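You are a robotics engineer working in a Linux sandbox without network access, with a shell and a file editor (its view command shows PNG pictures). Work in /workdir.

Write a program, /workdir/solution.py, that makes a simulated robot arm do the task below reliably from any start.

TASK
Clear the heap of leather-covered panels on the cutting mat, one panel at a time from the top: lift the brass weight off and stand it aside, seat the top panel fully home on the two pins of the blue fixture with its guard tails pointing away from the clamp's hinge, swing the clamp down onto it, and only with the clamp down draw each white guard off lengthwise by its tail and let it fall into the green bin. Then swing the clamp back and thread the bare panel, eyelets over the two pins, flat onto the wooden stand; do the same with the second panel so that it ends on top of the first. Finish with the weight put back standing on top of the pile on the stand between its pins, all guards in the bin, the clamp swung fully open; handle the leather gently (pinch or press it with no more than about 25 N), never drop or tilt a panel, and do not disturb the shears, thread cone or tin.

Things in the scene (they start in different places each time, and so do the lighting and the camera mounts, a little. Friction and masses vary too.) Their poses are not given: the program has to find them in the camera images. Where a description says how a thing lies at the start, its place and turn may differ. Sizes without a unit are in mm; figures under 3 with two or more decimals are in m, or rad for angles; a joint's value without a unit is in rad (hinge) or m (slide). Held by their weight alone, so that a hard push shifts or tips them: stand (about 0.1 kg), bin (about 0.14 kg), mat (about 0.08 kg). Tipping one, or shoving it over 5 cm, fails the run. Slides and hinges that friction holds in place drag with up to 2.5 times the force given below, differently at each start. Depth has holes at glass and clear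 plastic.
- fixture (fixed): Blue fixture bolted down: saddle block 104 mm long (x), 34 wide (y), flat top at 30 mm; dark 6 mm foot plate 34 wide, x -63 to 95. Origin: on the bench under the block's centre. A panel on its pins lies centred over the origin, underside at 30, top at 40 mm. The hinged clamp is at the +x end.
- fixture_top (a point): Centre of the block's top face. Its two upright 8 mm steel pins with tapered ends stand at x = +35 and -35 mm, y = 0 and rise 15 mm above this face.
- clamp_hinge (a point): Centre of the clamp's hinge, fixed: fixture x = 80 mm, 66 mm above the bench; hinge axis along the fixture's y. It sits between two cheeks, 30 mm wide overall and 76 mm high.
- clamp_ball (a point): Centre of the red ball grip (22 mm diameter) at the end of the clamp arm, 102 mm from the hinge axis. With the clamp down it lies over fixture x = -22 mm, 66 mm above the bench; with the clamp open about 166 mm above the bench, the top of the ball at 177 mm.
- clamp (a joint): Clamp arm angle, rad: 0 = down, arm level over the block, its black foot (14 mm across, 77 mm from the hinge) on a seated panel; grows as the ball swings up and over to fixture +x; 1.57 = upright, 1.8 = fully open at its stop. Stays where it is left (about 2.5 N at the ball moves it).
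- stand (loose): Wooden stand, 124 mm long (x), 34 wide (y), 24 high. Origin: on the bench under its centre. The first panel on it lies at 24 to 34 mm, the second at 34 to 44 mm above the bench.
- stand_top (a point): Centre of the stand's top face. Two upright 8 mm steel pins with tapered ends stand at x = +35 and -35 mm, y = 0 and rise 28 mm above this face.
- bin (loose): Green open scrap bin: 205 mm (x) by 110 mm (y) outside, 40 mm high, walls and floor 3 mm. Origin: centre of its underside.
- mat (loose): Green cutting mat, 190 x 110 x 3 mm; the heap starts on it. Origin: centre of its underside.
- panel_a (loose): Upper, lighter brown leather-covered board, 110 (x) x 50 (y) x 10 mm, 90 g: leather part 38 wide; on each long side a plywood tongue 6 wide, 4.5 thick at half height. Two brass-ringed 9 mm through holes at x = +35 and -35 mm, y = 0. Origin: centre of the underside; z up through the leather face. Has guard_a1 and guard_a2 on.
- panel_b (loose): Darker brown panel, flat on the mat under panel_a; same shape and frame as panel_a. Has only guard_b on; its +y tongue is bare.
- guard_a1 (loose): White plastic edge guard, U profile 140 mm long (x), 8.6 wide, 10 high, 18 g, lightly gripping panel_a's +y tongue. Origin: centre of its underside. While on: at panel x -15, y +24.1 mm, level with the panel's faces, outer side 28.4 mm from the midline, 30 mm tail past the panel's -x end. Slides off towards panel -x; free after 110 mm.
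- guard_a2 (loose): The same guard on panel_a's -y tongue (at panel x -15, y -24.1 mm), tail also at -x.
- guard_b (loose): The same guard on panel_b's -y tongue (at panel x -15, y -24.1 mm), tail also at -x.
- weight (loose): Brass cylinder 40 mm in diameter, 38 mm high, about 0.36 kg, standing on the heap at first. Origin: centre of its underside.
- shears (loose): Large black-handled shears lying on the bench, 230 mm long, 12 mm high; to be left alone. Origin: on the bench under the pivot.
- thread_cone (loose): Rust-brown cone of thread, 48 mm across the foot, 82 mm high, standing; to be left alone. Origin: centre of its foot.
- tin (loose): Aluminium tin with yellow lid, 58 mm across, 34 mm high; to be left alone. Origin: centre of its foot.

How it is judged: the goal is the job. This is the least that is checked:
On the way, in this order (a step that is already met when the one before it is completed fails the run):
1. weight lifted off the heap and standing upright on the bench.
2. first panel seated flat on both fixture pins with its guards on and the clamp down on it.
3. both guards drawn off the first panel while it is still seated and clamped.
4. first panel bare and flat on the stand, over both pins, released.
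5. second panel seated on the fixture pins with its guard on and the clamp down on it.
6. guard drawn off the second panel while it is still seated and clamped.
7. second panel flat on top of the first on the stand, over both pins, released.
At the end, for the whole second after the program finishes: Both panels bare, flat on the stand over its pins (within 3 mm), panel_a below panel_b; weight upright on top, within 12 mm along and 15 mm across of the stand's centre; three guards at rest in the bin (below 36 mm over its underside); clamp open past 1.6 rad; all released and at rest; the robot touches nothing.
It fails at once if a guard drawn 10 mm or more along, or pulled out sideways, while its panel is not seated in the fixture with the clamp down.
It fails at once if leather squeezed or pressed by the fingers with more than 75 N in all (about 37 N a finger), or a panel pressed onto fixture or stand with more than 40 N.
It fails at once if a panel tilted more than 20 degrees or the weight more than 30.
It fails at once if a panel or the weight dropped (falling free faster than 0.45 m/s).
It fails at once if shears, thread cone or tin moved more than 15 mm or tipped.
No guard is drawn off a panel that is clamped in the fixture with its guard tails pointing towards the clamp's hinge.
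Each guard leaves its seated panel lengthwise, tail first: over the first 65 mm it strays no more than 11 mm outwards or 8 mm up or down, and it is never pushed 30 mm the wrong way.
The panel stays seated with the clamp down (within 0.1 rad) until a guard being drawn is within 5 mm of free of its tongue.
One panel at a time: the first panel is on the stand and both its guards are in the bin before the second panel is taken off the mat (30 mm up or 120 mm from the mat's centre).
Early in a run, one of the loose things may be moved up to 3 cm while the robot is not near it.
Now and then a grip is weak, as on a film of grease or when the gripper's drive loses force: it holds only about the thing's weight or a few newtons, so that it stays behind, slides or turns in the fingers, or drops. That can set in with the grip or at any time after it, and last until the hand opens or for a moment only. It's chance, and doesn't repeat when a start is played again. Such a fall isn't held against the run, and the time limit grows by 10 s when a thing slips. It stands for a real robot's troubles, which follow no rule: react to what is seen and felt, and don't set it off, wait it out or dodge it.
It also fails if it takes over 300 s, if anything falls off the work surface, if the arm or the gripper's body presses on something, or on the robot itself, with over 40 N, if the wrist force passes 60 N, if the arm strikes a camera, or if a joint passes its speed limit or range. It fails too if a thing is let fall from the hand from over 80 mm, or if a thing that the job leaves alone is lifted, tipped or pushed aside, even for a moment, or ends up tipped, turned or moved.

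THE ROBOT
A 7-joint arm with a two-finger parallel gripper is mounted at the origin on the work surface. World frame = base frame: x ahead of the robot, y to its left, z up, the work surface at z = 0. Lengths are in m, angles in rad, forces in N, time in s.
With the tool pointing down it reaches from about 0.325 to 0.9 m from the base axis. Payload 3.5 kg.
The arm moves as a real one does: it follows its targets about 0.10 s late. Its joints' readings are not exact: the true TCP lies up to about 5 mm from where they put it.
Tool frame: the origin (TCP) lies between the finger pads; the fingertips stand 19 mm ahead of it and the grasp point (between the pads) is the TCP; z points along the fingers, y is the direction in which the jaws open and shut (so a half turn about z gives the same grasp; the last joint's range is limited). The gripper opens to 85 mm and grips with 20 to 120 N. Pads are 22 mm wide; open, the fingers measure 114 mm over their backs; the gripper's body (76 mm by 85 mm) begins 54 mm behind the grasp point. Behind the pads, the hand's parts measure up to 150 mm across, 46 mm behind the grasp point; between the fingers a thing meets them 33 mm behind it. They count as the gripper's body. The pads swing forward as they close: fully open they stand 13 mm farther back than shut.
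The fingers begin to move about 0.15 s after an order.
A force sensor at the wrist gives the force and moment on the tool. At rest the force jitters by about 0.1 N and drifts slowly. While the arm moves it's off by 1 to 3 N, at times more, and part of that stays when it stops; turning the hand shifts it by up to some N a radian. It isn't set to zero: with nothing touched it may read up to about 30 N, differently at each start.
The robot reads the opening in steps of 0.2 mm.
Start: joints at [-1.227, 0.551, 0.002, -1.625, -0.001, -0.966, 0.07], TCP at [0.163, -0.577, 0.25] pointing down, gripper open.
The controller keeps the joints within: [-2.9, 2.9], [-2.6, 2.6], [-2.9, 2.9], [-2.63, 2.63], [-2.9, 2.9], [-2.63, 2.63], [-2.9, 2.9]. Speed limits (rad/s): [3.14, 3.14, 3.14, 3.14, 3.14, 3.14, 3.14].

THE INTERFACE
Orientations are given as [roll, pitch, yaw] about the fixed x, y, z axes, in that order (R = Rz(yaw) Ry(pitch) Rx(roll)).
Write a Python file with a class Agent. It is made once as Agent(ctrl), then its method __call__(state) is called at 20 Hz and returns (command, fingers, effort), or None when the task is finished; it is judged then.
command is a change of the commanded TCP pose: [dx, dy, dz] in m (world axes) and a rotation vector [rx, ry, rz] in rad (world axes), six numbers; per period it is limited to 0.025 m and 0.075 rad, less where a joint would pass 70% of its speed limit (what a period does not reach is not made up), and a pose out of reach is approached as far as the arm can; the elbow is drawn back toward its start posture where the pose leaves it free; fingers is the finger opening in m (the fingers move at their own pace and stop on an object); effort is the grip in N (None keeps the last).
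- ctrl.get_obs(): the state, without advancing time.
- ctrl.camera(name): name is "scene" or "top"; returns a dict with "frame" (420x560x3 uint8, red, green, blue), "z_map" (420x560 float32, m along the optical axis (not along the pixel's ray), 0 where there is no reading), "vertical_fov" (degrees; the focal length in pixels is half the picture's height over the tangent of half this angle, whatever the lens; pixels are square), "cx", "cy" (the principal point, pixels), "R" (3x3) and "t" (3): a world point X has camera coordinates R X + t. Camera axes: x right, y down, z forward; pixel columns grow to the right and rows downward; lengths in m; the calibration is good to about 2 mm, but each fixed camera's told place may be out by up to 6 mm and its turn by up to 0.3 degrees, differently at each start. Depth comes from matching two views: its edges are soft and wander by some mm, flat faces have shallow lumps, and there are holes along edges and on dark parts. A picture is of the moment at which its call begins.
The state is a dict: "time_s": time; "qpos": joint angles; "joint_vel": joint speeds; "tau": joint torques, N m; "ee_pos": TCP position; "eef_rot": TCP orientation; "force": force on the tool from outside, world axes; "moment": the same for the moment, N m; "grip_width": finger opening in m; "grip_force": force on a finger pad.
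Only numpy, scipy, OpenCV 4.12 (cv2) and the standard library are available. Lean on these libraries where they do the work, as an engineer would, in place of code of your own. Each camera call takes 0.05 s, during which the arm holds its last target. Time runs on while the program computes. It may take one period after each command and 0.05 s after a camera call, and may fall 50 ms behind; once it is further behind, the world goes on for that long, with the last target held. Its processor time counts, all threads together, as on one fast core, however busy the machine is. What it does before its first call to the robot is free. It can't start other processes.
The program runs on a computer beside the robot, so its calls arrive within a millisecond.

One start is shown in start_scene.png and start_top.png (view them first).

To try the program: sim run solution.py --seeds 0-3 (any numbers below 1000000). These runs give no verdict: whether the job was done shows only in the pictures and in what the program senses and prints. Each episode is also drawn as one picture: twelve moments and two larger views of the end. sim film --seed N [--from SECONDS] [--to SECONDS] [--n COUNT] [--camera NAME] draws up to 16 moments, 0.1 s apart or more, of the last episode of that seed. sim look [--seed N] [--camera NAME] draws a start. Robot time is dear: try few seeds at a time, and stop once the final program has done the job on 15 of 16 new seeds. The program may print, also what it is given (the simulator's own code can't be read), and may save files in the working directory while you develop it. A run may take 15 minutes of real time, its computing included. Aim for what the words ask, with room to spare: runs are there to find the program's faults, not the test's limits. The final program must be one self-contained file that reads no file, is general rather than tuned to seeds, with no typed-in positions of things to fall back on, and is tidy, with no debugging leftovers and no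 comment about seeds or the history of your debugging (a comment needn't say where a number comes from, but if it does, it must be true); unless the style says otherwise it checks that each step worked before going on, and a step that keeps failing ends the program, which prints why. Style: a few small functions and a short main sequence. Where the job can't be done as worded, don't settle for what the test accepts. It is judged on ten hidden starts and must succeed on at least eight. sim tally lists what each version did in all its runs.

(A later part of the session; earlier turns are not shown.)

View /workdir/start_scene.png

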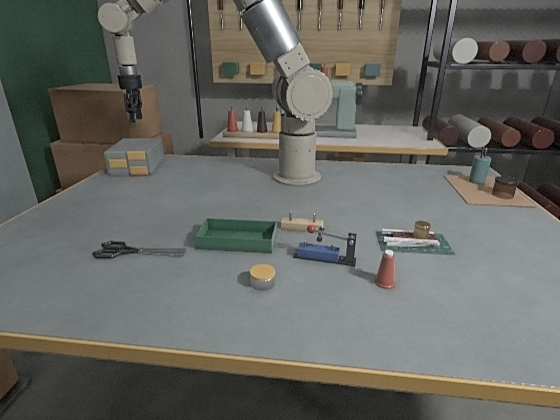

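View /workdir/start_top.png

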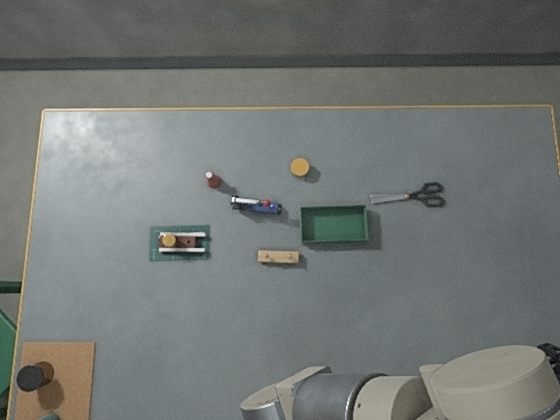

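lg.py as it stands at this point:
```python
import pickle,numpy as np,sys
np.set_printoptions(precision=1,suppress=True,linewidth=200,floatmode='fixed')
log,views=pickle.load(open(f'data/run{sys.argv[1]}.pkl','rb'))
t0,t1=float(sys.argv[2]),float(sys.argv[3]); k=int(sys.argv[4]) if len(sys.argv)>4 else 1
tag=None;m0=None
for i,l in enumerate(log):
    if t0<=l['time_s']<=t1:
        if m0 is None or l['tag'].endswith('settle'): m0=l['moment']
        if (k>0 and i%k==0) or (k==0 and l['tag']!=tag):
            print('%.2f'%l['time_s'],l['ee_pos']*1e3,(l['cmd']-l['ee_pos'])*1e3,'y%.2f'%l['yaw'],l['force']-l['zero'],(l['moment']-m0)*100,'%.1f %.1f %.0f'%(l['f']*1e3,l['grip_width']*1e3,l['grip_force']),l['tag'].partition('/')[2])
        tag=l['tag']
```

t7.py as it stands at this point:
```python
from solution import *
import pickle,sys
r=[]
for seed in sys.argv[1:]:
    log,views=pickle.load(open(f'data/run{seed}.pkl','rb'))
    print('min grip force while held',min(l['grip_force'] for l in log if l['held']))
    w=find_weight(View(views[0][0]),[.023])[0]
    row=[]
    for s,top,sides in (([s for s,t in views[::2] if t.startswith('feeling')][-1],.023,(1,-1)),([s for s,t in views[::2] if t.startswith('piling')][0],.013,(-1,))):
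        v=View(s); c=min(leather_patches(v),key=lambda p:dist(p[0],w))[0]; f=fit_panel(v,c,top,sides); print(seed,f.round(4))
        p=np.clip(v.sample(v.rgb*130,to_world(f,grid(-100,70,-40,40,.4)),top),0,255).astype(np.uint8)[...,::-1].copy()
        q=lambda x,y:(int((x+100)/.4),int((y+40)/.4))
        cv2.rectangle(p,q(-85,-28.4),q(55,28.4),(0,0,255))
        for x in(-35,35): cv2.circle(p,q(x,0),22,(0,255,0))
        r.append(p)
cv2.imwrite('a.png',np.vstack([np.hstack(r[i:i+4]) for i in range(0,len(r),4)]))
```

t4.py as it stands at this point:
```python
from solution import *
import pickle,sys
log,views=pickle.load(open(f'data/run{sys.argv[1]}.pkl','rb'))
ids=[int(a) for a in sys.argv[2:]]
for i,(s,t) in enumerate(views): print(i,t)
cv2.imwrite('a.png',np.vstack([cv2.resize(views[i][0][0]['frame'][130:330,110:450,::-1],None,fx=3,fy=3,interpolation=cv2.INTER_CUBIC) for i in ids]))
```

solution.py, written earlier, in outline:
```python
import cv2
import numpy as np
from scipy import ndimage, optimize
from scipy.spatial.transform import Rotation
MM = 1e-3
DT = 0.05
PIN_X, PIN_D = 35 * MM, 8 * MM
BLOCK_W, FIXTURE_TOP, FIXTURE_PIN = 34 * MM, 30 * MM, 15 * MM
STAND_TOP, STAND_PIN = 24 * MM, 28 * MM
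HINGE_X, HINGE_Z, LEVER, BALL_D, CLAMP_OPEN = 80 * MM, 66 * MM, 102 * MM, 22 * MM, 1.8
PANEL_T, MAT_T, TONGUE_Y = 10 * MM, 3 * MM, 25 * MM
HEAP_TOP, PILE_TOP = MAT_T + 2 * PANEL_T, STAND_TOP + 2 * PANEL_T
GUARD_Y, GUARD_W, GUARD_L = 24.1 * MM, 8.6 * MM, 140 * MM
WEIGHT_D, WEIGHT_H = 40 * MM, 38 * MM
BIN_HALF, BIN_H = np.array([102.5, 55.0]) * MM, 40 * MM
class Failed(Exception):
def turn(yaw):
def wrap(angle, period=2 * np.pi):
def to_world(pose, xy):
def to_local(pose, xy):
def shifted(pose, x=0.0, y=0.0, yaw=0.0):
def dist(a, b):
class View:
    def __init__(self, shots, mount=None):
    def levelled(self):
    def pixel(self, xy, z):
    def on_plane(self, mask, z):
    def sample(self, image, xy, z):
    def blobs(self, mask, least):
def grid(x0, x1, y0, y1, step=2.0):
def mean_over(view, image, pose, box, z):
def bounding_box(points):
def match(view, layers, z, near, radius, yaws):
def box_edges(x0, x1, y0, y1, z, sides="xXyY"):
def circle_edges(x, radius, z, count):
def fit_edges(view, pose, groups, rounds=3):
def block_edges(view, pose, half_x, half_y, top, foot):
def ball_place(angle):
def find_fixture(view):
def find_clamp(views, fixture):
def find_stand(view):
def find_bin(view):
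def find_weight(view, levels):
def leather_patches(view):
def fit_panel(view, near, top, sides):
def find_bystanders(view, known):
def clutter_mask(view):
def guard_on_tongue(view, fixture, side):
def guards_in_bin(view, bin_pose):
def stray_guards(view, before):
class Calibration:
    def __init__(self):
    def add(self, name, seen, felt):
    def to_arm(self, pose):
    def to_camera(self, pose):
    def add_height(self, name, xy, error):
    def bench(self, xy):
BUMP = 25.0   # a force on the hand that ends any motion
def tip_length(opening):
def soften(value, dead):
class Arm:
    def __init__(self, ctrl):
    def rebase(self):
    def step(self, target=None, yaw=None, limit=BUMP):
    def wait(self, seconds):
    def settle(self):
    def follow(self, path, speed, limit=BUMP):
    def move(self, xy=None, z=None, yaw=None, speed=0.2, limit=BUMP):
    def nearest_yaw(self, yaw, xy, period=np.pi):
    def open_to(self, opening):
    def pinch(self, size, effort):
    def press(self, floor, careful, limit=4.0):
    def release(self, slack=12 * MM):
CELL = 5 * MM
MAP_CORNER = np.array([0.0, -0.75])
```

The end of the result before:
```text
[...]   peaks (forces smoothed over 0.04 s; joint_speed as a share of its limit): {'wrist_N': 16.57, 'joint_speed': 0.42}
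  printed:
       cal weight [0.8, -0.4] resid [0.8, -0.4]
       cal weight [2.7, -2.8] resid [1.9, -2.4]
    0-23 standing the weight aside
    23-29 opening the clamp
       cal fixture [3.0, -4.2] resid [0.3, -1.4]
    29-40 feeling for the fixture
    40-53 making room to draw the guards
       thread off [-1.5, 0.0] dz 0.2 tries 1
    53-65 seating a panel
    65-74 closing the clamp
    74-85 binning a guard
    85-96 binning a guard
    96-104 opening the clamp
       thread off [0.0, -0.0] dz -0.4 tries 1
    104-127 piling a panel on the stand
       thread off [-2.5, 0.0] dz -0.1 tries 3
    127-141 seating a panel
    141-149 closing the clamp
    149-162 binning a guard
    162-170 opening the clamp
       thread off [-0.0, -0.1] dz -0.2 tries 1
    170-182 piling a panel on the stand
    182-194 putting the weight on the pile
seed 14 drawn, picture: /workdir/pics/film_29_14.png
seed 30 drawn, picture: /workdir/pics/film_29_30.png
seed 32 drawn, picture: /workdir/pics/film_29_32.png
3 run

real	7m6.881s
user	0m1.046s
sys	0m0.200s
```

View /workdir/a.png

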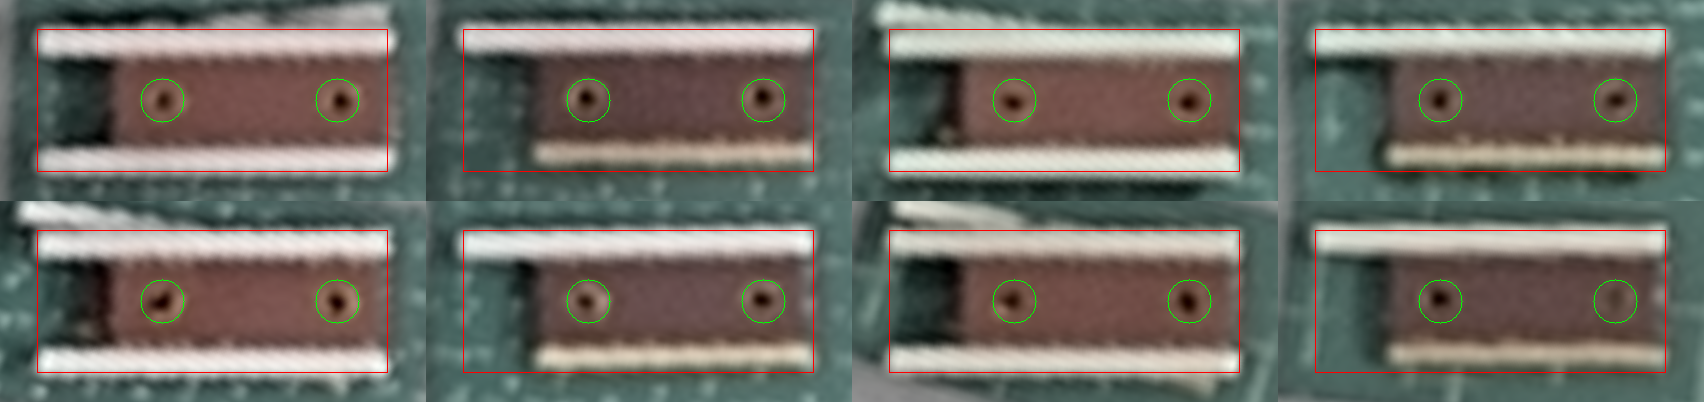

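```bash
cd /workdir; python3 lg.py 14 78.3 80.3 2 | cut -c1-150;python3 lg.py 14 80.3 95 0 | cut -c1-160; python3 lg.py 14 98.6 100.4 3 | cut -c1-150; echo; python3 lg.py 30 58 84 0 | cut -c1-160; python3 lg.py 30 63.5 67 3 | cut -c1-160; python3 t7.py 30 32; cp a.png b.png; python3 t4.py 14 6 8 10 >/dev/null
```

View /workdir/b.png

View /workdir/a.png

```text
78.33 [575.9  18.8  50.1] [0.3 0.0 0.1] y1.72 [-0.1  0.0 -0.2] [0.0 0.0 0.0] 13.1 18.3 0 draw_guard/pinch
78.43 [575.9  18.8  50.2] [0.3 0.0 0.0] y1.72 [-0.0 -0.0 -0.1] [ 0.3 -0.5 -0.7] 10.5 15.7 0 draw_guard/pinch
78.53 [576.0  18.9  50.3] [ 0.2  0.0 -0.1] y1.72 [-0.2  0.1 -0.1] [ 0.2 -0.5 -0.0] 7.9 13.2 0 draw_guard/pinch
78.63 [576.3  18.9  50.3] [-0.1 -0.0 -0.1] y1.72 [-0.0 -0.1 -0.1] [ 0.1 -0.7  0.2] 5.3 10.5 0 draw_guard/pinch
78.73 [576.3  18.9  50.3] [-0.1  0.0 -0.1] y1.72 [-0.2  0.0  0.5] [2.2 2.5 0.1] 2.7 8.2 11 draw_guard/pinch
78.83 [576.3  18.9  50.3] [-0.1  0.0 -0.1] y1.72 [-0.4  0.1  1.2] [4.8 7.6 0.5] 1.6 7.1 40 draw_guard/pinch
78.93 [576.4  18.9  50.3] [-0.1 -0.5 -0.1] y1.72 [-0.3 -0.0 -0.3] [-1.5  2.3  0.5] 1.6 7.1 40 draw_guard
79.03 [576.4  18.9  50.2] [ 0.5 -5.1  0.0] y1.72 [-0.0  0.0  0.0] [ 1.5 -1.5 -0.0] 1.6 8.2 11 draw_guard
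79.13 [576.6  17.7  50.1] [  1.3 -10.7   0.1] y1.72 [0.1 0.9 0.0] [ 8.4 -1.2  0.2] 1.6 8.6 1 draw_guard
79.23 [577.4  10.2  50.3] [  1.6 -10.0  -0.1] y1.72 [-0.1 -0.1 -0.3] [ 0.6 -1.3 -0.6] 1.6 8.6 0 draw_guard
79.33 [578.4   2.5  50.3] [ 1.6 -9.0 -0.1] y1.72 [-0.4  0.2  0.1] [-1.0  0.2  0.5] 1.6 8.6 0 draw_guard
79.43 [579.4  -4.0  50.2] [ 1.5 -9.3 -0.0] y1.72 [-0.4  0.0  0.1] [0.5 0.2 0.3] 1.6 8.6 0 draw_guard
79.53 [580.4 -10.7  50.2] [ 1.0 -5.9  0.6] y1.72 [ 0.2 -0.1  0.4] [-0.4 -0.7 -0.1] 1.6 1.5 0 
79.63 [581.2 -17.1  50.3] [0.0 1.7 6.3] y1.72 [ 0.0 -1.2  0.3] [-7.3 -3.0 -0.7] 1.6 1.5 0 
79.73 [580.0 -16.7  51.9] [ 0.9  3.1 13.2] y1.72 [-0.1  0.5 -1.1] [2.3 1.0 0.3] 1.6 1.5 0 
79.83 [580.4 -14.7  60.1] [ 0.3  2.7 13.6] y1.72 [-0.6 -0.3  0.5] [-2.0 -0.1 -0.0] 1.6 1.5 0 
79.93 [581.3 -12.0  70.1] [-0.8  1.2  9.4] y1.72 [0.0 0.3 0.1] [ 2.0 -1.2 -0.0] 1.6 1.5 0 
80.03 [581.4 -10.7  78.5] [-1.0  0.0  2.0] y1.72 [-0.2 -0.2  0.7] [0.3 0.0 0.5] 1.6 1.5 0 look/travel
80.13 [581.5 -10.2  81.5] [-1.0 -0.5  3.6] y1.72 [-0.1 -0.1  0.3] [ 1.0 -2.1  0.5] 1.6 1.5 0 look/travel
80.23 [579.6 -10.4  81.8] [ 0.9 -0.2 17.3] y1.72 [-0.3 -0.2 -0.7] [-0.1 -0.1  0.5] 1.6 1.5 0 look/travel
80.33 [578.4 -10.6  89.9] [ 2.0 -0.1 30.6] y1.72 [-0.9 -0.8 -1.3] [0.0 0.0 0.0] 1.6 1.5 0 look/travel
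82.68 [329.2 448.8 206.2] [0.8 1.2 0.5] y1.72 [-0.8  0.8  0.0] [ 6.1  2.8 -0.0] 1.6 1.5 0 look
83.03 [330.2 449.5 206.9] [-0.1  0.3 -0.3] y1.72 [-0.0 -0.0 -0.1] [ 0.3 -0.1 -1.7] 19.6 1.5 0 draw_guard/reach/travel
84.88 [574.7  14.7  80.1] [1.5 4.2 0.9] y1.72 [ 1.1  0.8 -0.2] [ 4.3 -6.5 -0.7] 19.6 19.7 0 draw_guard/reach
85.93 [576.1  18.9  50.8] [ 0.1 -0.0 -0.6] y1.72 [-0.7  0.9  0.5] [0.0 0.0 0.0] 19.6 19.7 0 draw_guard/pinch/settle
86.23 [576.4  18.9  50.4] [-0.2 -0.0 -0.2] y1.72 [-0.1 -0.1 -0.0] [-0.6  0.7  0.2] 18.3 19.7 0 draw_guard/pinch
87.03 [576.3  18.9  50.3] [-0.0 -0.5 -0.1] y1.72 [-0.1 -0.0  0.8] [1.3 3.7 0.0] 1.6 7.1 40 draw_guard
89.23 [ 595.1 -109.8   50.0] [0.0 0.0 0.8] y1.72 [-0.1 -0.0  0.0] [-0.6  0.6 -0.9] 1.6 7.1 40 travel
90.43 [ 551.5 -187.7   69.0] [-1.8  0.3 -0.7] y1.80 [-0.8 -0.5  0.1] [-5.0  6.7  1.0] 1.6 7.1 40 
91.33 [ 549.3 -187.3   35.9] [ 0.3 -0.1 -0.7] y1.80 [ 0.0  0.2 -0.5] [-1.3  0.6  1.0] 1.6 7.1 40 release
91.78 [ 549.6 -187.4   35.9] [-0.3  0.1  0.3] y1.80 [-0.0  0.1 -0.1] [0.1 0.4 0.6] 15.1 15.1 0 look/travel
94.38 [ 247.5 -499.2  206.5] [ 2.5 -0.8  0.2] y1.19 [-0.8 -0.8  0.3] [-9.1  7.4 -8.7] 15.1 15.1 0 look
94.73 [ 250.6 -499.4  206.7] [-0.5 -0.4 -0.1] y1.19 [ 0.2  0.2 -0.1] [-4.0  0.3 -8.1] 19.6 15.1 0 draw_guard/reach/travel
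98.63 [623.9  25.9  50.1] [0.0 0.0 0.0] y1.72 [ 0.1  0.1 -0.1] [0.0 0.0 0.0] 6.6 11.8 0 draw_guard/pinch
98.78 [624.0  25.9  50.2] [-0.1  0.0 -0.0] y1.72 [0.2 0.0 0.0] [-0.6 -1.1 -0.3] 2.7 8.2 11 draw_guard/pinch
98.93 [624.0  25.9  50.3] [-0.1 -0.0 -0.1] y1.72 [0.1 0.1 0.6] [ 1.9 -3.3 -0.9] 1.6 7.1 40 draw_guard/pinch
99.08 [623.9  25.9  50.2] [ 0.7 -5.0 -0.0] y1.72 [ 0.1  0.2 -0.1] [ 3.4 -4.7 -0.8] 1.6 8.2 11 draw_guard
99.23 [624.6  21.3  50.0] [  1.6 -10.7   0.2] y1.72 [ 1.2  1.1 -0.7] [  5.6 -11.7  -1.0] 1.6 8.6 1 draw_guard
99.38 [626.1   9.6  50.4] [ 1.6 -9.1 -0.3] y1.72 [ 0.7  0.2 -0.3] [-0.5 -2.3 -1.0] 1.6 8.6 0 draw_guard
99.53 [627.8  -0.3  50.7] [ 1.3 -9.3 -0.5] y1.72 [ 0.3  0.2 -0.6] [-0.4 -1.3 -0.4] 1.6 7.1 0 draw_guard
99.68 [628.9 -10.0  50.5] [-0.0  1.7  6.2] y1.72 [ 0.4 -0.7 -0.1] [-6.7 -3.5 -0.9] 1.6 1.5 0 
99.83 [627.5  -8.6  55.3] [ 1.1  2.9 14.4] y1.72 [ 0.2 -0.2 -1.2] [ 2.0  0.2 -0.3] 1.6 1.5 0 
99.98 [628.9  -5.4  70.5] [-0.7  1.7  9.5] y1.72 [ 0.1  0.7 -0.7] [ 0.3 -1.9 -0.3] 1.6 1.5 0 
100.13 [629.5  -3.0  81.3] [-1.2 -0.6  1.0] y1.72 [0.0 0.5 0.8] [ 0.7 -1.9 -0.7] 1.6 1.5 0 look/travel
100.28 [627.4  -3.4  82.2] [ 0.9 -0.2 17.2] y1.72 [-0.0 -0.3 -0.9] [-1.5 -0.7 -0.8] 1.6 1.5 0 look/travel

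58.03 [394.4 -74.7  89.1] [17.2 58.4 -0.5] y1.44 [ 0.8 -0.8  0.3] [0.0 0.0 0.0] 71.8 71.8 0 pick_panel/reach/travel
58.98 [495.8 238.7  65.9] [ 1.2  0.7 -0.1] y1.58 [ 0.2  0.8 -0.3] [0.5 2.7 3.2] 71.8 71.8 0 pick_panel/reach
60.08 [496.9 239.4  29.7] [ 0.1  0.1 -0.7] y1.58 [-0.1  0.4  1.4] [0.0 0.0 0.0] 71.8 71.8 0 pick_panel/pinch/settle
60.38 [496.8 239.3  28.6] [0.2 0.2 0.4] y1.58 [ 0.1 -0.0 -0.1] [ 0.8 -0.9 -0.5] 70.5 71.8 0 pick_panel/pinch
61.33 [497.2 239.5  29.3] [-0.3 -0.1 -0.1] y1.58 [-0.5  0.1  2.8] [4.3 8.7 0.3] 49.8 55.2 22 pick_panel
61.73 [497.3 239.5  34.4] [-0.3 -0.1  1.3] y1.58 [-0.1 -0.2 -0.8] [ 0.6 -1.2  0.7] 49.8 55.2 21 thread/travel
63.93 [589.5 -26.3  69.6] [3.2 3.1 0.5] y1.62 [ 0.8  0.4 -0.8] [ 3.2 -9.9  0.7] 49.8 55.2 21 thread
64.28 [591.8 -23.7  65.5] [ 0.9  0.5 -1.2] y1.62 [-0.1 -0.2 -1.3] [0.0 0.0 0.0] 49.8 55.2 21 thread/settle
64.58 [592.5 -23.0  64.1] [ 0.2 -0.2 -0.2] y1.62 [-0.1 -0.0 -0.0] [-0.3  1.2  0.3] 49.8 55.2 21 thread/press
68.53 [592.9 -22.5  54.2] [0.1 0.0 0.2] y1.62 [0.5 0.7 3.6] [ 17.0 -10.1 -24.5] 49.8 55.2 22 thread
69.18 [592.8 -21.7  64.5] [-0.3  1.0 -0.2] y1.62 [ 0.2  0.1 -0.3] [0.0 0.0 0.0] 49.8 55.2 22 thread/settle
69.48 [592.7 -20.6  64.5] [-0.1 -0.1 -0.6] y1.62 [ 0.1  0.0 -0.0] [ 0.6 -0.4 -0.0] 49.8 55.2 22 thread/press
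74.48 [592.9 -22.4  54.2] [-0.8  0.1  0.1] y1.62 [-0.5 -1.4  3.2] [-30.5  10.5 -22.8] 49.8 55.2 23 thread
75.13 [592.2 -22.5  64.5] [ 0.6 -3.2 -0.2] y1.62 [-0.2  0.7 -0.2] [0.0 0.0 0.0] 49.8 55.2 23 thread/settle
75.38 [592.7 -25.3  64.4] [ 0.1 -0.3 -0.5] y1.62 [0.0 0.0 0.1] [-0.5 -0.4 -0.4] 49.8 55.2 23 thread/press
76.13 [593.0 -25.9  61.3] [-0.3  0.2  0.1] y1.62 [-1.6  0.8  7.4] [16.3 33.4  0.2] 49.8 55.2 24 thread
76.58 [591.5 -25.3  64.1] [-1.3  2.0  0.1] y1.62 [ 0.0 -0.6  0.2] [0.0 0.0 0.0] 49.8 55.2 23 thread/settle
76.88 [590.1 -23.5  64.2] [ 0.1  0.2 -0.3] y1.62 [-0.0  0.1 -0.0] [ 1.2 -1.2 -0.7] 49.8 55.2 23 thread/press
77.73 [590.6 -23.3  60.8] [-0.4  0.0 -0.1] y1.62 [-0.1  0.3  4.5] [13.1 -2.2  7.3] 49.8 55.2 23 thread
78.18 [591.6 -23.1  64.2] [3.6 0.1 0.1] y1.62 [-0.1 -0.3  0.3] [0.0 0.0 0.0] 49.8 55.2 23 thread/settle
78.48 [595.1 -22.9  64.4] [ 0.1 -0.2 -0.4] y1.62 [ 0.0 -0.2  0.1] [-1.2  2.9 -0.0] 49.8 55.2 23 thread/press
79.33 [595.4 -23.0  61.0] [-0.2 -0.0  0.1] y1.62 [-0.7  0.7  5.7] [ 5.2 21.7  3.8] 49.8 55.2 23 thread
79.78 [593.4 -21.4  63.9] [-1.0  3.3  0.4] y1.62 [ 0.0 -0.7  0.5] [0.0 0.0 0.0] 49.8 55.2 23 thread/settle
80.13 [592.2 -18.1  64.2] [ 0.2 -0.1 -0.2] y1.62 [0.1 0.3 0.1] [ 0.8  0.3 -0.2] 49.8 55.2 23 thread/press
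80.88 [592.7 -18.2  61.4] [-0.3 -0.0 -0.0] y1.62 [-1.0  0.9  6.5] [11.8 17.9 -0.4] 49.8 55.2 23 thread
81.38 [591.9 -24.7  64.0] [ 1.0 -3.5  0.3] y1.62 [-0.3 -0.3 -0.1] [0.0 0.0 0.0] 49.8 55.2 23 thread/settle
81.88 [592.9 -28.6  64.3] [ 0.1  0.4 -0.3] y1.62 [-0.1 -0.1  0.1] [-1.2  0.4 -0.2] 49.8 55.2 23 thread/press
82.63 [593.2 -28.2  61.4] [-0.3  0.0  0.1] y1.62 [-1.4  0.6  6.5] [10.4 27.9 -0.7] 49.8 55.2 23 
83.23 [593.2 -27.5  80.0] [-0.3 -0.7  1.6] y1.62 [ 0.4  0.3 -0.1] [0.7 0.2 0.1] 49.8 55.2 23 set_down/travel
63.58 [529.1 -45.2  78.5] [35.9  8.8 -7.6] y1.62 [-0.0 -1.5  0.3] [ 0.0 -1.6 -0.8] 49.8 55.2 21 thread/travel
63.73 [564.0 -39.8  72.2] [24.1 14.1 -1.9] y1.62 [ 1.0 -0.3 -1.1] [ 11.0 -11.3   0.1] 49.8 55.2 21 thread/travel
63.88 [586.4 -28.4  69.4] [6.2 5.2 0.8] y1.62 [ 0.7  0.6 -0.4] [ 18.5 -17.4   0.6] 49.8 55.2 21 thread/travel
64.03 [591.1 -24.9  70.2] [ 1.6  1.8 -2.2] y1.62 [-0.2  0.1 -1.0] [12.8 -6.2  0.3] 49.8 55.2 21 thread
64.18 [591.6 -24.1  68.7] [ 1.1  0.9 -4.2] y1.62 [-0.4 -0.2 -0.9] [12.1 -5.8  0.1] 49.8 55.2 21 thread
64.33 [591.7 -23.5  64.3] [ 1.0  0.3 -0.0] y1.62 [-0.1 -0.1 -1.5] [0.0 0.0 0.0] 49.8 55.2 21 thread/settle
64.48 [592.4 -22.8  64.1] [ 0.3 -0.3  0.2] y1.62 [ 0.1 -0.0 -1.3] [0.0 0.0 0.0] 49.8 55.2 21 thread/settle
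64.63 [592.5 -23.1  64.2] [ 0.1 -0.1 -0.6] y1.62 [ 0.0 -0.1  0.0] [-0.4  0.9  0.3] 49.8 55.2 21 thread/press
64.78 [592.9 -23.1  63.9] [-0.2 -0.1 -1.3] y1.62 [ 0.1 -0.1 -0.1] [-0.6  0.5  0.4] 49.8 55.2 21 thread/press
64.93 [592.7 -23.1  62.6] [-0.0 -0.0 -1.1] y1.62 [-0.1 -0.2  0.0] [-0.7  0.9  0.0] 49.8 55.2 21 thread/press
65.08 [592.7 -23.1  61.5] [ 0.0 -0.0 -0.9] y1.62 [-0.1  0.1  0.1] [-0.6  0.9  0.3] 49.8 55.2 21 thread/press
65.23 [592.7 -23.2  60.5] [-0.0 -0.0 -1.0] y1.62 [-0.2 -0.1 -0.0] [-0.8 -0.2  0.1] 49.8 55.2 21 thread/press
65.38 [592.8 -23.1  59.5] [-0.1 -0.0 -1.0] y1.62 [ 0.1 -0.0  0.3] [ 2.3 -0.7  0.0] 49.8 55.2 21 thread/press
65.53 [592.9 -23.0  58.6] [-0.2 -0.2 -0.7] y1.62 [-0.1  0.6  1.5] [15.0 -3.4 -4.2] 49.8 55.2 22 thread/press
65.68 [592.9 -22.8  58.0] [-0.2 -0.3 -0.5] y1.62 [0.3 1.2 1.3] [ 26.6  -4.6 -10.1] 49.8 55.2 22 thread/press
65.83 [592.9 -22.8  57.6] [-0.2 -0.2 -0.4] y1.62 [0.3 1.5 1.9] [ 35.0  -5.4 -12.1] 49.8 55.2 22 thread/press
65.98 [592.9 -22.8  57.3] [-0.2 -0.0 -0.3] y1.62 [0.4 1.8 2.2] [ 39.4  -7.4 -14.5] 49.8 55.2 22 thread/press
66.13 [592.9 -22.8  57.0] [-0.2  0.1 -0.3] y1.62 [0.6 1.5 2.3] [ 36.5 -11.4 -16.5] 49.8 55.2 22 thread/press
66.28 [592.9 -22.7  56.8] [-0.2  0.2 -0.3] y1.62 [0.8 1.4 2.5] [ 33.5 -15.6 -17.2] 49.8 55.2 22 thread/press
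66.43 [592.9 -22.7  56.6] [-0.2  0.2 -0.3] y1.62 [1.0 1.2 2.4] [ 29.3 -20.2 -16.9] 49.8 55.2 22 thread/press
66.58 [592.9 -22.6  56.4] [-0.2  0.2 -0.3] y1.62 [1.2 1.1 2.4] [ 27.0 -22.6 -17.6] 49.8 55.2 22 thread/press
66.73 [592.9 -22.6  56.1] [-0.1  0.1 -0.3] y1.62 [1.3 0.9 2.6] [ 24.3 -24.7 -18.0] 49.8 55.2 22 thread/press
66.88 [592.9 -22.6  55.9] [-0.1  0.1 -0.3] y1.62 [1.3 0.9 2.7] [ 23.9 -25.1 -19.3] 49.8 55.2 22 thread/press
min grip force while held 21.026567816734314
30 [0.4904 0.2386 1.5794]
30 [0.494  0.2478 1.6961]
min grip force while held 21.00956439971924
32 [0.4925 0.2615 1.6299]
32 [0.4901 0.2498 1.7555]
```

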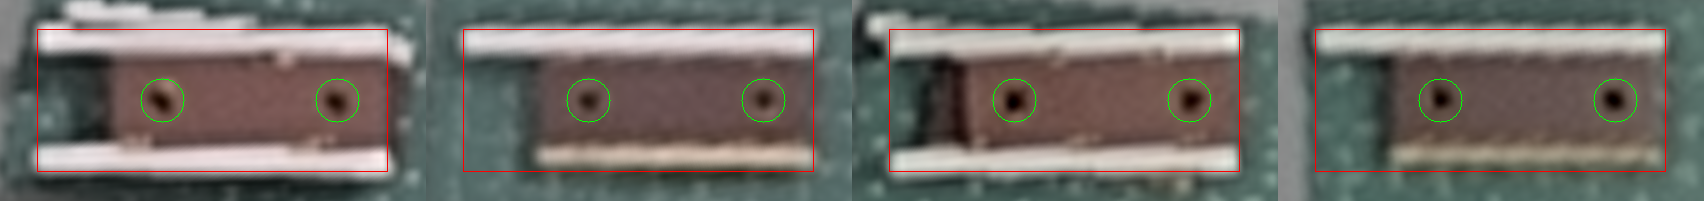

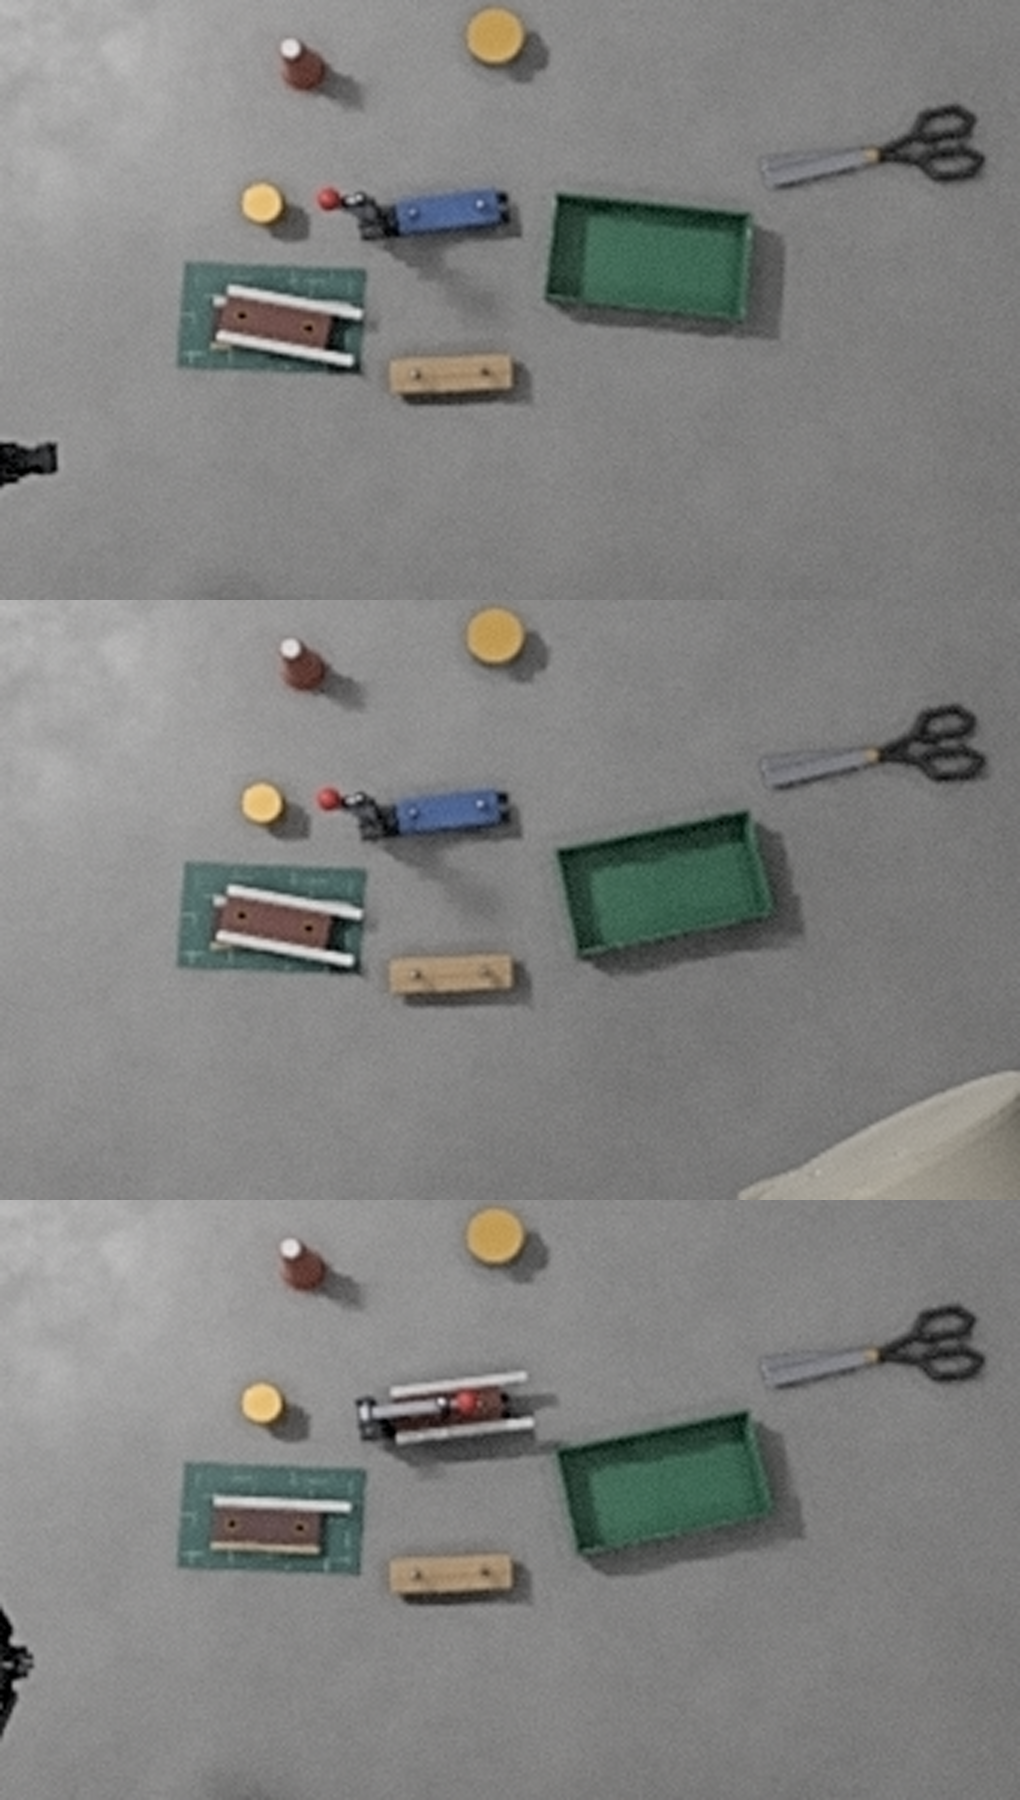

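```bash
cd /workdir; cat > t8.py <<'E'
import solution as S
from solution import *
import pickle
ce=S.circle_edges
for mode in ('all','far'):
  out=[]
  for seed in (0,1,2,3,14,30,32):
    log,views=pickle.load(open(f'data/run{seed}.pkl','rb'))
    def fw(v):
        S.circle_edges=ce; w,l=find_weight(v,(0,.023))
        if mode=='far':
            d=v.eye[:2]-w; d/=np.linalg.norm(d)
            S.circle_edges=lambda *a:[e for e in ce(*a) if np.dot(e[2:4],d)<0.35]
            w,l=find_weight(v,(0,.023))
        return w
    w0=fw(View(views[2][0])); w1=fw(View(views[4][0])); f=find_fixture(View(views[6][0]))
    c0=[l for l in log if 'lift_weight' in l['tag']][0]['ee_pos'][:2]; c1=[l for l in log if 'set_down/press' in l['tag'] and 'aside' in l['tag']][-1]['ee_pos'][:2]
    p=[l for l in log if l['tag']=='feeling for the fixture/pinch'][-1]['ee_pos'][:2]; ef=p-to_world(f,(-.035,0))
    out.append(np.r_[c0-w0-ef,c1-w1-ef,c1-w1-c0+w0]/MM); print(mode,seed,c0.round(2),c1.round(2),p.round(2),out[-1].round(1))
  print(np.mean(out,0).round(1),np.std(out,0).round(1))
E
python3 t8.py
```

```text
all 0 [0.43 0.24] [0.4  0.07] [ 0.63 -0.07] [ 0.3 -1.3  2.2 -0.4  1.8  0.9]
all 1 [0.57 0.3 ] [0.43 0.31] [ 0.73 -0.07] [-0.9 -0.1 -1.3  2.  -0.5  2.1]
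all 2 [0.5  0.23] [0.37 0.19] [ 0.59 -0.02] [-0.2 -0.4 -1.1  0.7 -1.   1.2]
all 3 [0.43 0.24] [0.55 0.19] [ 0.7  -0.05] [-3.1  1.2 -1.9  1.7  1.2  0.5]
all 14 [0.46 0.26] [0.59 0.29] [0.59 0.06] [-1.1  2.2  0.3  2.   1.4 -0.2]
all 30 [0.49 0.23] [0.39 0.17] [ 0.59 -0.05] [-0.   0.8  0.1  2.4  0.1  1.6]
all 32 [0.49 0.26] [0.41 0.1 ] [ 0.59 -0.05] [-2.2  4.  -0.2  1.6  1.9 -2.4]
[-1.   0.9 -0.3  1.4  0.7  0.5] [1.1 1.6 1.3 0.9 1.1 1.4]
far 0 [0.43 0.24] [0.4  0.07] [ 0.63 -0.07] [-0.8 -1.2  1.4 -0.1  2.3  1.1]
far 1 [0.57 0.3 ] [0.43 0.31] [ 0.73 -0.07] [-1.1  0.2 -2.   2.2 -0.9  1.9]
far 2 [0.5  0.23] [0.37 0.19] [ 0.59 -0.02] [-1.1 -0.4 -2.6  1.  -1.5  1.4]
far 3 [0.43 0.24] [0.55 0.19] [ 0.7  -0.05] [-4.2  1.5 -2.2  3.1  2.   1.7]
far 14 [0.46 0.26] [0.59 0.29] [0.59 0.06] [-1.5  2.4  0.2  2.2  1.6 -0.1]
far 30 [0.49 0.23] [0.39 0.17] [ 0.59 -0.05] [-1.2  1.5 -1.   3.2  0.2  1.7]
far 32 [0.49 0.26] [0.41 0.1 ] [ 0.59 -0.05] [-2.5  3.8 -2.6  2.  -0.1 -1.8]
[-1.8  1.1 -1.3  1.9  0.5  0.8] [1.1 1.6 1.4 1.1 1.4 1.2]
```

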